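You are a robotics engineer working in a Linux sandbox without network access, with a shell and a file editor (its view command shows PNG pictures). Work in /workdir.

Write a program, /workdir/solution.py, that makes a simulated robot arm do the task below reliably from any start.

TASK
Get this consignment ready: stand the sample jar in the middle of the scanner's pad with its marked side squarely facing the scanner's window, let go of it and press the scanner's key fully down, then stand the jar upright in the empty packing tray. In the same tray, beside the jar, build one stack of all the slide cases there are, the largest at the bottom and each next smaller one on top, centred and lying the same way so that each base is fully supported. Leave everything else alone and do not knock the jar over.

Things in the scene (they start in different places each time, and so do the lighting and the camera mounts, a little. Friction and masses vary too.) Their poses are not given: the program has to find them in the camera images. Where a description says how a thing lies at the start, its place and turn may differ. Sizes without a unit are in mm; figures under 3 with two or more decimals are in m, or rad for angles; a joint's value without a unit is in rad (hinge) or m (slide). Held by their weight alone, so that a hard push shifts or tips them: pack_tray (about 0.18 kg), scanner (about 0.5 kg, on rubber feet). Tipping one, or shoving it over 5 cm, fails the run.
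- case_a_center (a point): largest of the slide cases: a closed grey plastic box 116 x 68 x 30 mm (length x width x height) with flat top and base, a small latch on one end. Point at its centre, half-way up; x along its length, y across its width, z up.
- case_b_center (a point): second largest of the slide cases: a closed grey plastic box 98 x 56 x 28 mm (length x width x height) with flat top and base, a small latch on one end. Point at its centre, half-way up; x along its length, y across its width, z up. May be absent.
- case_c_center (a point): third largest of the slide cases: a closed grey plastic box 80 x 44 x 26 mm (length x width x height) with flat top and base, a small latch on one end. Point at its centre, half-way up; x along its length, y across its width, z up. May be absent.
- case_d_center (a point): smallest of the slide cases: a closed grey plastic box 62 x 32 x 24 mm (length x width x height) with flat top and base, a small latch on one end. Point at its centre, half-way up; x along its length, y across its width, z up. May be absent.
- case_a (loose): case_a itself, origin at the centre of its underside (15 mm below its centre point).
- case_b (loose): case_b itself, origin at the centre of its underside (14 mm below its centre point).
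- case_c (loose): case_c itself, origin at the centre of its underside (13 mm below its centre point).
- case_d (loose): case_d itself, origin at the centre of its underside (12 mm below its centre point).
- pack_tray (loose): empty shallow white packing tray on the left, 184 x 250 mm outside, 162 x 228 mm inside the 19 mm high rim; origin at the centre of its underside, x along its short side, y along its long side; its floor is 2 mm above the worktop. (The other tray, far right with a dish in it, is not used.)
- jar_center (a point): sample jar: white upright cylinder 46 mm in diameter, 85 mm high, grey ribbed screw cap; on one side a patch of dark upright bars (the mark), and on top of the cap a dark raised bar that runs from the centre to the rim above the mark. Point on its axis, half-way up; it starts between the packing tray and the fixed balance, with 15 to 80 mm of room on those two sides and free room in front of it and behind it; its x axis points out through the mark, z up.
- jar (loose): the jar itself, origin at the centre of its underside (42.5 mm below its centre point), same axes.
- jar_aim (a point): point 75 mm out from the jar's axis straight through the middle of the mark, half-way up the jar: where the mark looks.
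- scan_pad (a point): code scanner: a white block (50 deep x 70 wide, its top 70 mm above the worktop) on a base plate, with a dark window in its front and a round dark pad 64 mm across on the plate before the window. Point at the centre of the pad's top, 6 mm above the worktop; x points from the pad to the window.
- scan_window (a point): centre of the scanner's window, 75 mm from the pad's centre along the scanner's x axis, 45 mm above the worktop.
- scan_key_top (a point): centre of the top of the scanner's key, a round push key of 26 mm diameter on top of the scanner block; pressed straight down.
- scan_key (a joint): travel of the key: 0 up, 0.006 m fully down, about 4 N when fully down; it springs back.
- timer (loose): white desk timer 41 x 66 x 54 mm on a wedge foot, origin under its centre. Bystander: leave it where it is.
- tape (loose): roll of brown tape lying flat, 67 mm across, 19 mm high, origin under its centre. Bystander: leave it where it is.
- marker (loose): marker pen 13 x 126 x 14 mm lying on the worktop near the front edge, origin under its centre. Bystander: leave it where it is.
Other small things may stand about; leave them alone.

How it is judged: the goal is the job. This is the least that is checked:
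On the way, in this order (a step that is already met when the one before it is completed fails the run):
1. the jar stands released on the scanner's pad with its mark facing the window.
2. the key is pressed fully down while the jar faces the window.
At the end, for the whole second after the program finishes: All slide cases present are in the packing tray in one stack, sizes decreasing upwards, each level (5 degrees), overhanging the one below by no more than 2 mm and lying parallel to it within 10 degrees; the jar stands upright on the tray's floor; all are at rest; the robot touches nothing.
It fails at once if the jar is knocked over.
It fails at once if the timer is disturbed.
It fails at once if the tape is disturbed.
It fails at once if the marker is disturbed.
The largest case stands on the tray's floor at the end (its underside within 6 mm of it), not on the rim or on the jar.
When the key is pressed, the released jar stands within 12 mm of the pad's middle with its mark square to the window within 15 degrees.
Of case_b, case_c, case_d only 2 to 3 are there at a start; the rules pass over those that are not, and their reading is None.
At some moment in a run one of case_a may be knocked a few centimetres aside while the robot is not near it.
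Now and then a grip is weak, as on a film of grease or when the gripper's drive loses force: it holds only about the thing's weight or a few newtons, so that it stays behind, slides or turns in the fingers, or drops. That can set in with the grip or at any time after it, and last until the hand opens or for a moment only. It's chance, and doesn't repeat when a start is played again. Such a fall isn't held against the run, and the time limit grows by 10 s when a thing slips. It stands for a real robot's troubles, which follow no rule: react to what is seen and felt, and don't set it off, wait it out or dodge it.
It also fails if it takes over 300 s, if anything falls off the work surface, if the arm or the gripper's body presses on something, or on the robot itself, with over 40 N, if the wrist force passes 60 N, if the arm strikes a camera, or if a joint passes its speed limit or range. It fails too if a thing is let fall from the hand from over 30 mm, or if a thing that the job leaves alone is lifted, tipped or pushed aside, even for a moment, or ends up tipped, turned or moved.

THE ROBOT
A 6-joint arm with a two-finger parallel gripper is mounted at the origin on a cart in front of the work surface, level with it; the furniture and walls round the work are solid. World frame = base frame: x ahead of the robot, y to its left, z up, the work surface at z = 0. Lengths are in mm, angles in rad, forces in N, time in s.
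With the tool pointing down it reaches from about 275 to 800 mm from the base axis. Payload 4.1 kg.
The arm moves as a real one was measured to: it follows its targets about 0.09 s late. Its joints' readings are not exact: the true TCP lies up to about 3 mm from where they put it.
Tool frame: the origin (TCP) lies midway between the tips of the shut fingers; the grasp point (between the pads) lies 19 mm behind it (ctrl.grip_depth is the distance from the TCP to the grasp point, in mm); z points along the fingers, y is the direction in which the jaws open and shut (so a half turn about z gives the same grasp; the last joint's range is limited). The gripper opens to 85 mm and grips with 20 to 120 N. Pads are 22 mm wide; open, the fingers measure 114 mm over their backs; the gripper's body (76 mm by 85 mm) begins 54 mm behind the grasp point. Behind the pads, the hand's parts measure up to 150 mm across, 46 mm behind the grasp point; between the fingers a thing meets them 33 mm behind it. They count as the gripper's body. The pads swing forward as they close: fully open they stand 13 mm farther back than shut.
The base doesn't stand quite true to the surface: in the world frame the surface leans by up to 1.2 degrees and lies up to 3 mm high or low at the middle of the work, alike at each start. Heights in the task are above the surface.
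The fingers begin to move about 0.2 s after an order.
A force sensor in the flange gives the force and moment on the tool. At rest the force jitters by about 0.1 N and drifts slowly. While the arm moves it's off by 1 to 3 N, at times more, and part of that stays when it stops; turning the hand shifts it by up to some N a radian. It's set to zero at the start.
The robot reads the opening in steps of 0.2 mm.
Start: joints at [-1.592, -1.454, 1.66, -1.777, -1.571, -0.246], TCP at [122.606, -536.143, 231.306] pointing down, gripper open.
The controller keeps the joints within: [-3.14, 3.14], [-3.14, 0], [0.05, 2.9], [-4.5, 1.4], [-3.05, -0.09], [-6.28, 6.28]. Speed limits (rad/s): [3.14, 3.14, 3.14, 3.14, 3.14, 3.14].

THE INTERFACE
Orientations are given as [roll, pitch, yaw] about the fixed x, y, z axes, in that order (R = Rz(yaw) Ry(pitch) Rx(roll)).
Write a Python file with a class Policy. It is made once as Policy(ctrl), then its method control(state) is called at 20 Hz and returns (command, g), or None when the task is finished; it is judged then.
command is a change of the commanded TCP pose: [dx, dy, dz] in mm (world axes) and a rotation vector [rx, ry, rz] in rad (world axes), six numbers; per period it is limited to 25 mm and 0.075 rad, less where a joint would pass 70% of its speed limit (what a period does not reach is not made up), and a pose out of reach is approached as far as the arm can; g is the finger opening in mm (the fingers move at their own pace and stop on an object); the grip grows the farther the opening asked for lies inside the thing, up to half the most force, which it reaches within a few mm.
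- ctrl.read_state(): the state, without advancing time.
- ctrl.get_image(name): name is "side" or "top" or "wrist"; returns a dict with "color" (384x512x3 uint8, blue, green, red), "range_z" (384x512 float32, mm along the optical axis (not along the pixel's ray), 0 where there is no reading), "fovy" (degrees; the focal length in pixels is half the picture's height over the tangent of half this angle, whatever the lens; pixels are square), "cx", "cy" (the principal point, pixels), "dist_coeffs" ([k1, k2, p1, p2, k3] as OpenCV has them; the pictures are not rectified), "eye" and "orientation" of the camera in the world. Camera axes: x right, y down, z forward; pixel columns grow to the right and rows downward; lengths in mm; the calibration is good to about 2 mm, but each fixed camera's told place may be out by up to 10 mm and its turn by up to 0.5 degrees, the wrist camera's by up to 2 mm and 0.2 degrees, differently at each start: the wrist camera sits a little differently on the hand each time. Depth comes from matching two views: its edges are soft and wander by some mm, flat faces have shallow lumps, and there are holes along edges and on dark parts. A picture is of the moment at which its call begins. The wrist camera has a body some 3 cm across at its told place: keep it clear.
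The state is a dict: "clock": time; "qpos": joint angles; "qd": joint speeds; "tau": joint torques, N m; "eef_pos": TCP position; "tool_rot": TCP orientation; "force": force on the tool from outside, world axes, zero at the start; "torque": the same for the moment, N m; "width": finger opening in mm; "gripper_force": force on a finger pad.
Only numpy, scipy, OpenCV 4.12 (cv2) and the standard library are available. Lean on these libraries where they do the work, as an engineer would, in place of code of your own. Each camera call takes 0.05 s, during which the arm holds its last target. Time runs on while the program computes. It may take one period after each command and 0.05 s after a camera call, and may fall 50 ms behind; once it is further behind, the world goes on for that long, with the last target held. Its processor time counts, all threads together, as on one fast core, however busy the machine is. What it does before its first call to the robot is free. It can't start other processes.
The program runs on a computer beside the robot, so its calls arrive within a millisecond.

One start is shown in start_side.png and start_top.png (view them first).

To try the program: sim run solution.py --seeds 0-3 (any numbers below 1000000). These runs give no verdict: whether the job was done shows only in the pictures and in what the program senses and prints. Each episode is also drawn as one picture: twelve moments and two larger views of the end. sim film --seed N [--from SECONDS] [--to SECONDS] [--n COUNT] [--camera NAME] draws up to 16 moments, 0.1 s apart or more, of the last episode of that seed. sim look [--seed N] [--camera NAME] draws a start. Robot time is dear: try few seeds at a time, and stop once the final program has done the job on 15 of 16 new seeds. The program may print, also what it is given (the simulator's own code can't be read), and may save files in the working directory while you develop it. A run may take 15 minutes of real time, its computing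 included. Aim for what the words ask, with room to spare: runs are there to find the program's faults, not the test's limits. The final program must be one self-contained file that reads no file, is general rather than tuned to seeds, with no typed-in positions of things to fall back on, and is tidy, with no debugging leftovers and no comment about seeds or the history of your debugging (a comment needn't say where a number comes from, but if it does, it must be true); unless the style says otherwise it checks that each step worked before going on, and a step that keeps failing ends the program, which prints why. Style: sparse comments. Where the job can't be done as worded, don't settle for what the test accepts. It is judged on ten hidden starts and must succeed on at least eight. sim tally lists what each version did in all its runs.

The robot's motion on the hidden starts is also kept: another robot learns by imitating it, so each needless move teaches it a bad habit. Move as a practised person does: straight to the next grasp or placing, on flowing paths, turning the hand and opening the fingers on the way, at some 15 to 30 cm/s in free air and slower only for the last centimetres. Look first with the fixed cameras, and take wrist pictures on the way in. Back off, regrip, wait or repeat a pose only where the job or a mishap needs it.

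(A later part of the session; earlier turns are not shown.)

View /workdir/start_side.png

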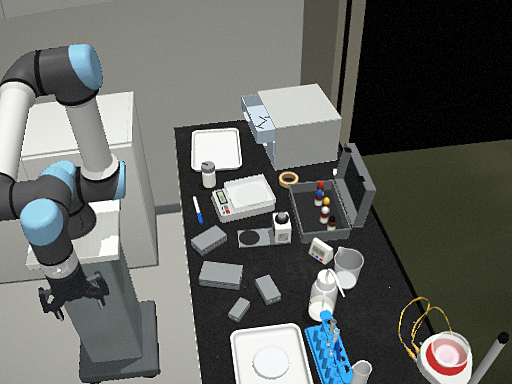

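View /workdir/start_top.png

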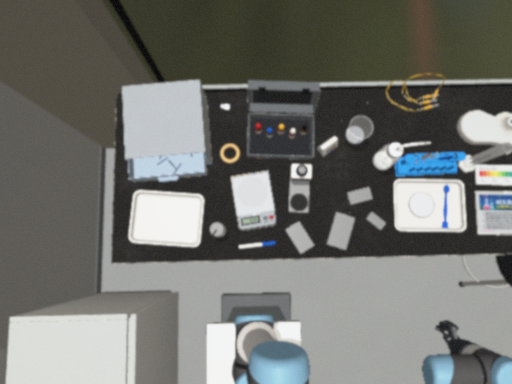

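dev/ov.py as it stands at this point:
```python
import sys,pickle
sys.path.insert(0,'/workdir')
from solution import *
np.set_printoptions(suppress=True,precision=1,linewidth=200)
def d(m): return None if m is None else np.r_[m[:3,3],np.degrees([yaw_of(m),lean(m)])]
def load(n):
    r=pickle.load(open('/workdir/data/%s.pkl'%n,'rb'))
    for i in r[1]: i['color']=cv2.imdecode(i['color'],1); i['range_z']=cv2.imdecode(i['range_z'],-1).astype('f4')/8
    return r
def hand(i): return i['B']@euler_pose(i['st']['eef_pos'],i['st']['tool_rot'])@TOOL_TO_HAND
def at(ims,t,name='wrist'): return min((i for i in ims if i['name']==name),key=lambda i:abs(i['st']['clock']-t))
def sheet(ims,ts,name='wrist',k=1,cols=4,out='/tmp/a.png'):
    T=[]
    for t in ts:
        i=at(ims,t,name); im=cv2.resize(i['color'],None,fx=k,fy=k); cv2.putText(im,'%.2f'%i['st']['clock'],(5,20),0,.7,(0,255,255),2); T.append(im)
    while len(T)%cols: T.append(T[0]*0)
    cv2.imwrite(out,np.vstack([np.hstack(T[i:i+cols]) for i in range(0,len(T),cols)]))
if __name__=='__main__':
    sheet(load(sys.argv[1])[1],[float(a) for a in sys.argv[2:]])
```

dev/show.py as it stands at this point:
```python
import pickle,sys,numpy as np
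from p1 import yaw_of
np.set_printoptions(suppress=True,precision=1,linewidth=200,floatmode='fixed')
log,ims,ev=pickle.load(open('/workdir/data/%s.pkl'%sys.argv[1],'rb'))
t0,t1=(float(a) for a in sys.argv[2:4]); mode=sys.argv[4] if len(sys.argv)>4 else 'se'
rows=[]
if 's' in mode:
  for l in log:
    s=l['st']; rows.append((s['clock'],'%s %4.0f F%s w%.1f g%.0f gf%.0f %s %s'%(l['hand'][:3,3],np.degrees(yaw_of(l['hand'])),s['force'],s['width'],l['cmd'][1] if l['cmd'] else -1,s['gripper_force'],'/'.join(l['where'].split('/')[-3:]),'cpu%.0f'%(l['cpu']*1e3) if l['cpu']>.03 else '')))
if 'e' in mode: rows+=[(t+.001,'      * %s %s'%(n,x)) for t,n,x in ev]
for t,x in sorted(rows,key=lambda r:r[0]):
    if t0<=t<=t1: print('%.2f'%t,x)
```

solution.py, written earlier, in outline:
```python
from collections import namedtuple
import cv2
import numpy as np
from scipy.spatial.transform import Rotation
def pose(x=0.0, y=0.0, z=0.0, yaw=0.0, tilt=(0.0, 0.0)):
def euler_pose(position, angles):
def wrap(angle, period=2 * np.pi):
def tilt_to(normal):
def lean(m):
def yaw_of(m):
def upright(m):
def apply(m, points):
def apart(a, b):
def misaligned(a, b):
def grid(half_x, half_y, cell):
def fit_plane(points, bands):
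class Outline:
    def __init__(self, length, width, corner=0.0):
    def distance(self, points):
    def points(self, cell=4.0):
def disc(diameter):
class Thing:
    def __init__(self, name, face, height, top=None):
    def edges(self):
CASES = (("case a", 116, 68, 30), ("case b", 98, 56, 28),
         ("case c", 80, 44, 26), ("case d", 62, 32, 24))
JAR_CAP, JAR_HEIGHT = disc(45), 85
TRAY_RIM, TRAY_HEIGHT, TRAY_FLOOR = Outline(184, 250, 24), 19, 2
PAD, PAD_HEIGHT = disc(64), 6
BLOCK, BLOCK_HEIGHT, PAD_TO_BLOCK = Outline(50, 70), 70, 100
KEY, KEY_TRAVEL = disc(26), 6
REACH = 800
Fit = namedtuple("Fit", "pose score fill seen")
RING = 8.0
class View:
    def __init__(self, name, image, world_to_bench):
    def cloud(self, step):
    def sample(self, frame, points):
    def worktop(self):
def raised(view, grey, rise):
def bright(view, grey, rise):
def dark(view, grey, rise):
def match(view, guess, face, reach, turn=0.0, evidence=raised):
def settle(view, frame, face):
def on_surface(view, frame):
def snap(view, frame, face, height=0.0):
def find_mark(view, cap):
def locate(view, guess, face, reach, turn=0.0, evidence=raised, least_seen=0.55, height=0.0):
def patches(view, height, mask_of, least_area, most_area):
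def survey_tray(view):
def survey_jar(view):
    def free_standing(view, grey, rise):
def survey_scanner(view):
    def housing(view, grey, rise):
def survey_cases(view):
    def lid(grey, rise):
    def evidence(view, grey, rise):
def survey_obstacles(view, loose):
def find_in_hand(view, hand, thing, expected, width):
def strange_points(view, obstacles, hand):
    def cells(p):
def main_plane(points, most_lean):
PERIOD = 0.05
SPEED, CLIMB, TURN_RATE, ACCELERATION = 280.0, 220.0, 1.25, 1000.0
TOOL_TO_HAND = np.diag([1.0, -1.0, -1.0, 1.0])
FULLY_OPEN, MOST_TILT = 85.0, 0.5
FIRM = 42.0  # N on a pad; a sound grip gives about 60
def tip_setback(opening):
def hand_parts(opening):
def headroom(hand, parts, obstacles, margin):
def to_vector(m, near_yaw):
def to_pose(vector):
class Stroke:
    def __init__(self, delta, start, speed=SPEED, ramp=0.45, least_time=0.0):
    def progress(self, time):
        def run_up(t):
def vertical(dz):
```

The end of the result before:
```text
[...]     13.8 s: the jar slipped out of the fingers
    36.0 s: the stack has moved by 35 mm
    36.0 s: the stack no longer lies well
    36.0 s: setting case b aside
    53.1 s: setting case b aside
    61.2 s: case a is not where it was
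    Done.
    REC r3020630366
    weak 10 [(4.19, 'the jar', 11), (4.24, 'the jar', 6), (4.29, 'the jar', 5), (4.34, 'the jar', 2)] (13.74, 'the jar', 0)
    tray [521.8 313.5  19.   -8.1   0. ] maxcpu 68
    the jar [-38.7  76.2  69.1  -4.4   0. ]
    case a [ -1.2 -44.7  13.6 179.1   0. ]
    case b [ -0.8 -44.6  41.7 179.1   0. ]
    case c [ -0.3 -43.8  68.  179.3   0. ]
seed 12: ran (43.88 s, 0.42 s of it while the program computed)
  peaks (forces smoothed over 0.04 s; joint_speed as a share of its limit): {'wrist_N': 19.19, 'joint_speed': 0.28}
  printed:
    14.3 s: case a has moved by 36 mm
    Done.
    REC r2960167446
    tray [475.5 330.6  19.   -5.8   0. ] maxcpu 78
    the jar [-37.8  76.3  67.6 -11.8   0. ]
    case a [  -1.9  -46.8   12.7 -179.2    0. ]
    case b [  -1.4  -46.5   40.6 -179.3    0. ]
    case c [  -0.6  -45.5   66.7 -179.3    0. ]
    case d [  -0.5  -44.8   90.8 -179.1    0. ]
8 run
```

```bash
cd /workdir; sim film --seed 8 --from 31.6 --to 34.95 --n 16 --camera wrist; cd dev; python3 - <<'E'
from ov import *
log,ims,ev=load('r2856961612')
import solution as S
v=View('top',ims[0],np.eye(4)); v.pose=np.linalg.inv(v.worktop())@v.pose
jar=Thing('j',JAR_CAP,85,survey_jar(v)); ob=survey_obstacles(v,[jar]); print(d(jar.top))
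q=ob-[*jar.top[:2,3],0]; q=q[(np.hypot(q[:,0],q[:,1])<75)&(q[:,2]>35)]; print(q)
log,ims,ev=load('r3020630366')
sheet(ims,[35.7,36,43,44,46.5,47,52.5,53.1,60.5,61.2,62,63],cols=4)
E
python3 show.py r2856961612 2 8 e;  python3 show.py r3020630366 35 64 e | grep -E "L116"
```

View /tmp/a.png

```text
picture: /workdir/pics/part_0_8.png
[600.7 162.6  85.   19.2   0. ]
[[ 18.7  28.4  35.1]
 [ 36.4  -1.6 156.9]
 [ 35.4   3.8 162.4]
 [ 35.2   6.8 163.5]
 [ 35.1  13.  164.7]
 [ 35.4  16.3 163.7]
 [ 36.4  20.3 159.4]
 [ 35.5  25.6 147.7]
 [ 36.   32.3 146.3]
 [ 36.4  35.9 144.4]
 [ 36.5  64.1 163.5]
 [ 40.7 -19.  165.7]
 [ 41.4  -5.9 163.6]
 [ 41.5  -2.7 163.6]
 [ 41.4   0.3 164.5]
 [ 39.2   7.4 160.2]
 [ 39.3  13.8 160.2]
 [ 39.1  19.9 161.9]
 [ 41.8  22.5 164.9]
 [ 41.2  28.2 168.6]
 [ 41.2  31.4 168.6]
 [ 39.8  39.2 160.6]
 [ 39.9  42.4 160.6]
 [ 39.2  48.1 164.4]
 [ 39.1  54.1 165.9]
 [ 39.7  57.8 163.3]
 [ 38.9  63.3 167.7]
 [ 44.1 -18.9 165.2]
 [ 44.2 -12.5 165.2]
 [ 44.3  -6.2 165.3]
 [ 44.4  -3.  165.3]
 [ 42.6   4.4 159.1]
 [ 42.3   7.3 160.7]
 [ 42.5  13.7 160.7]
 [ 42.3  19.8 162.4]
 [ 46.7  24.  157. ]
 [ 44.3  28.1 169.1]
 [ 44.4  31.3 169.1]
 [ 45.7  38.7 163.5]
 [ 42.5  41.9 163.4]
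 [ 42.4  48.  164.9]
 [ 42.2  54.  166.4]
 [ 42.9  57.8 163.5]
 [ 42.2  60.3 166.9]
 [ 47.2 -18.9 165.7]
 [ 47.3 -12.6 165.7]
 [ 47.7  -9.2 164.6]
 [ 50.2  -3.9  87.6]
 [ 47.9   9.2 150. ]
 [ 49.   13.2 145.1]
 [ 48.6  19.3 147.5]
 [ 47.9  21.9 151. ]
 [ 51.2  34.5 152.4]
 [ 50.8  37.3 154.8]
 [ 51.3  40.9 152.4]
 [ 47.3  46.5 156.6]
 [ 47.7  50.  155.2]
 [ 48.3  56.8 153.1]
 [ 56.2 -17.2 154.2]
 [ 53.1 -13.9 153.7]
 [ 55.2  -9.3 144.3]
 [ 56.8  -1.8 137.9]
 [ 51.8   0.2 145.9]
 [ 52.9   7.4 141.6]
 [ 54.8  12.  133.1]
 [ 55.2  18.8 132. ]
 [ 54.3  24.5 136.7]
 [ 52.2  29.  147.2]
 [ 54.1  31.8  36.7]
 [ 52.7  37.4  44.4]
 [ 51.8  44.5 150.6]
 [ 53.3  49.1 143.8]
 [ 58.7 -12.4 143.5]
 [ 60.9  -7.6 133.8]
 [ 61.1  -4.3 133. ]
 [ 57.2   1.8 136.2]
 [ 58.1   5.7 132.3]
 [ 58.3  12.2 132.3]
 [ 58.4  15.5 132.3]
 [ 58.5  22.  132.5]
 [ 58.   28.  135.1]
 [ 57.9  34.3 136.4]
 [ 57.6  37.3 137.9]
 [ 57.6  43.6 139. ]
 [ 58.   47.2 137.3]
 [ 64.4 -19.3 146.8]
 [ 64.2 -10.9 133.6]
 [ 64.9  -7.2 130.7]
 [ 65.4  -3.6 128.7]
 [ 61.9   2.7 130.2]
 [ 61.9   6.  130.5]
 [ 65.3  12.5 130.6]
 [ 65.4  15.8 130.6]
 [ 62.2  22.3 130.6]
 [ 61.9  25.3 132.2]
 [ 61.8  31.6 133.5]
 [ 62.2  38.4 132.3]
 [ 61.9  41.3 133.8]
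 [ 67.9 -22.4 145.5]
 [ 70.8 -19.5 147.8]
 [ 70.7 -10.9 134.1]
 [ 71.7  -7.  130.1]
 [ 68.8  -3.5 128.3]
 [ 69.1   3.1 127.9]
 [ 68.5   6.  130.6]
 [ 69.2  12.9 128.3]
 [ 69.   19.2 130. ]
 [ 69.   22.5 130. ]
 [ 69.2  25.8 129.7]]
3.05       * match L45 score 0.94 fill 1.00 seen 0.97 0ms
3.05       * locate L45 [601.8 162.3  84.6  20.6   0.3] 4ms
3.05       * find_mark [601.8 162.3  84.6  23.    0.3] 0ms
3.40       * match L45 score 0.91 fill 1.00 seen 0.91 0ms
3.40       * locate L45 [602.4 163.5  84.5  23.    0.3] 4ms
3.40       * find_mark [602.4 163.5  84.5  22.5   0.3] 0ms
3.50       * match L45 score 0.97 fill 1.00 seen 0.79 0ms
3.50       * locate L45 [602.7 163.6  84.5  22.5   0.1] 2ms
3.50       * find_mark [602.7 163.6  84.5  23.    0.1] 0ms
3.65       * match L45 score 0.91 fill 1.00 seen 0.54 0ms
3.65       * locate L45 [603.1 164.   84.7  23.    1.1] 4ms
3.65       * find_mark [603.1 164.   84.7 127.8   1.1] 0ms
3.80       * match L45 score 0.92 fill 1.00 seen 0.56 4ms
3.80       * locate L45 [603.3 164.2  84.7 127.8   1. ] 4ms
3.80       * find_mark [603.3 164.2  84.7  95.6   1. ] 0ms
4.40       * match L45 score 0.93 fill 1.00 seen 0.38 4ms
4.40       * locate L45 None 4ms
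4.65       * match L45 score 0.94 fill 1.00 seen 0.39 0ms
4.65       * locate L45 None 0ms
5.25       * match L45 score 0.96 fill 1.00 seen 0.36 1ms
5.25       * locate L45 None 1ms
5.75       * match L45 score 0.89 fill 1.00 seen 0.74 0ms
5.75       * locate L45 [602.9 162.6  84.9  -0.    0.3] 2ms
5.75       * find_mark None 0ms
6.25       * match L45 score 0.91 fill 1.00 seen 0.88 0ms
6.25       * locate L45 [603.1 162.7  84.8  -0.    0.1] 2ms
6.25       * find_mark [603.1 162.7  84.8  22.5   0.1] 0ms
6.55       * match L45 score 0.96 fill 1.00 seen 0.73 0ms
6.55       * locate L45 [603.1 162.7  84.6  22.5   0.1] 0ms
6.55       * find_mark [603.1 162.7  84.6  50.1   0.1] 4ms
7.05       * match L45 score 0.97 fill 1.00 seen 0.41 4ms
7.05       * locate L45 None 4ms
7.25       * match L45 score 0.85 fill 0.99 seen 0.51 1ms
7.25       * locate L45 [602.8 163.6  84.7  50.1   1.9] 1ms
7.25       * find_mark [602.8 163.6  84.7 125.3   1.9] 0ms
7.35       * match L45 score 0.95 fill 1.00 seen 0.48 0ms
7.35       * locate L45 None 0ms
7.60       * match L45 score 0.93 fill 1.00 seen 0.51 0ms
7.60       * locate L45 [603.1 163.8  84.7 125.3   1.4] 4ms
7.60       * find_mark [603.1 163.8  84.7 125.    1.4] 0ms
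35.74       * match L116 score 0.98 fill 1.00 seen 0.36 8ms
35.74       * locate L116 None 8ms
35.74       * match L116 score 0.98 fill 1.00 seen 0.36 20ms
35.74       * locate L116 None 20ms
35.99       * match L116 score 0.86 fill 1.00 seen 0.66 8ms
35.99       * locate L116 [500.6 301.6  32.7 171.6   0.1] 8ms
42.29       * match L116 score 0.93 fill 1.00 seen 0.60 8ms
42.29       * locate L116 [500.4 301.4  32.7 171.5   0.1] 12ms
42.64       * match L116 score 0.93 fill 1.00 seen 0.92 8ms
42.64       * locate L116 [501.5 302.9  32.8 170.8   0.1] 12ms
43.79       * match L116 score 0.87 fill 1.00 seen 0.51 0ms
43.79       * locate L116 [501.6 301.7  41.  170.6   0.1] 4ms
43.94       * match L116 score 0.92 fill 1.00 seen 0.50 0ms
43.94       * locate L116 [501.9 301.5  65.3 170.6   0.1] 4ms
44.09       * match L116 score 0.91 fill 1.00 seen 0.50 4ms
44.09       * locate L116 [504.3 296.3  90.3 171.3   0. ] 8ms
44.29       * match L116 score 0.92 fill 1.00 seen 0.50 0ms
44.29       * locate L116 [513.8 273.9  97.  172.    0. ] 4ms
45.39       * match L116 score 0.92 fill 1.00 seen 0.62 12ms
45.39       * locate L116 [515.6 270.8  32.9 171.4   0. ] 16ms
51.34       * match L116 score 0.95 fill 1.00 seen 0.56 8ms
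51.34       * locate L116 [514.  269.1  32.6 170.4   0.1] 12ms
51.59       * match L116 score 0.93 fill 1.00 seen 0.70 8ms
51.59       * locate L116 [514.1 269.7  32.7 171.7   0.1] 12ms
51.84       * match L116 score 0.96 fill 1.00 seen 0.42 8ms
51.84       * locate L116 [514.6 270.3  32.7 171.6   0.3] 12ms
53.14       * match L116 score 0.95 fill 1.00 seen 0.41 5ms
53.14       * locate L116 [515.7 270.8  37.5 171.6   4.9] 5ms
60.44       * match L116 score 0.44 fill -0.36 seen 0.40 8ms
60.44       * locate L116 None 8ms
60.44       * match L116 score 0.74 fill 0.45 seen 0.29 20ms
60.44       * locate L116 None 20ms
60.79       * match L116 score 0.45 fill 0.02 seen 0.92 8ms
60.79       * locate L116 None 8ms
60.79       * match L116 score 0.45 fill 0.02 seen 0.92 24ms
60.79       * locate L116 None 24ms
60.99       * match L116 score 0.50 fill 0.07 seen 1.00 8ms
60.99       * locate L116 None 8ms
60.99       * match L116 score 0.50 fill 0.07 seen 1.00 20ms
60.99       * locate L116 None 20ms
61.19       * match L116 score 0.50 fill 0.06 seen 1.00 8ms
61.19       * locate L116 None 8ms
61.19       * match L116 score 0.50 fill 0.06 seen 1.00 24ms
61.19       * locate L116 None 24ms
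61.79       * match L116 score 0.94 fill 1.00 seen 1.00 34ms
61.79       * locate L116 [517.8 272.2  32.8  -8.5   0.3] 38ms
61.94       * match L116 score 0.99 fill 1.00 seen 1.00 8ms
61.94       * locate L116 [517.6 272.2  32.9  -8.5   0.4] 12ms
63.24       * match L116 score 0.92 fill 1.00 seen 0.62 0ms
63.24       * locate L116 [518.7 272.7  66.5  -8.    0.4] 4ms
```

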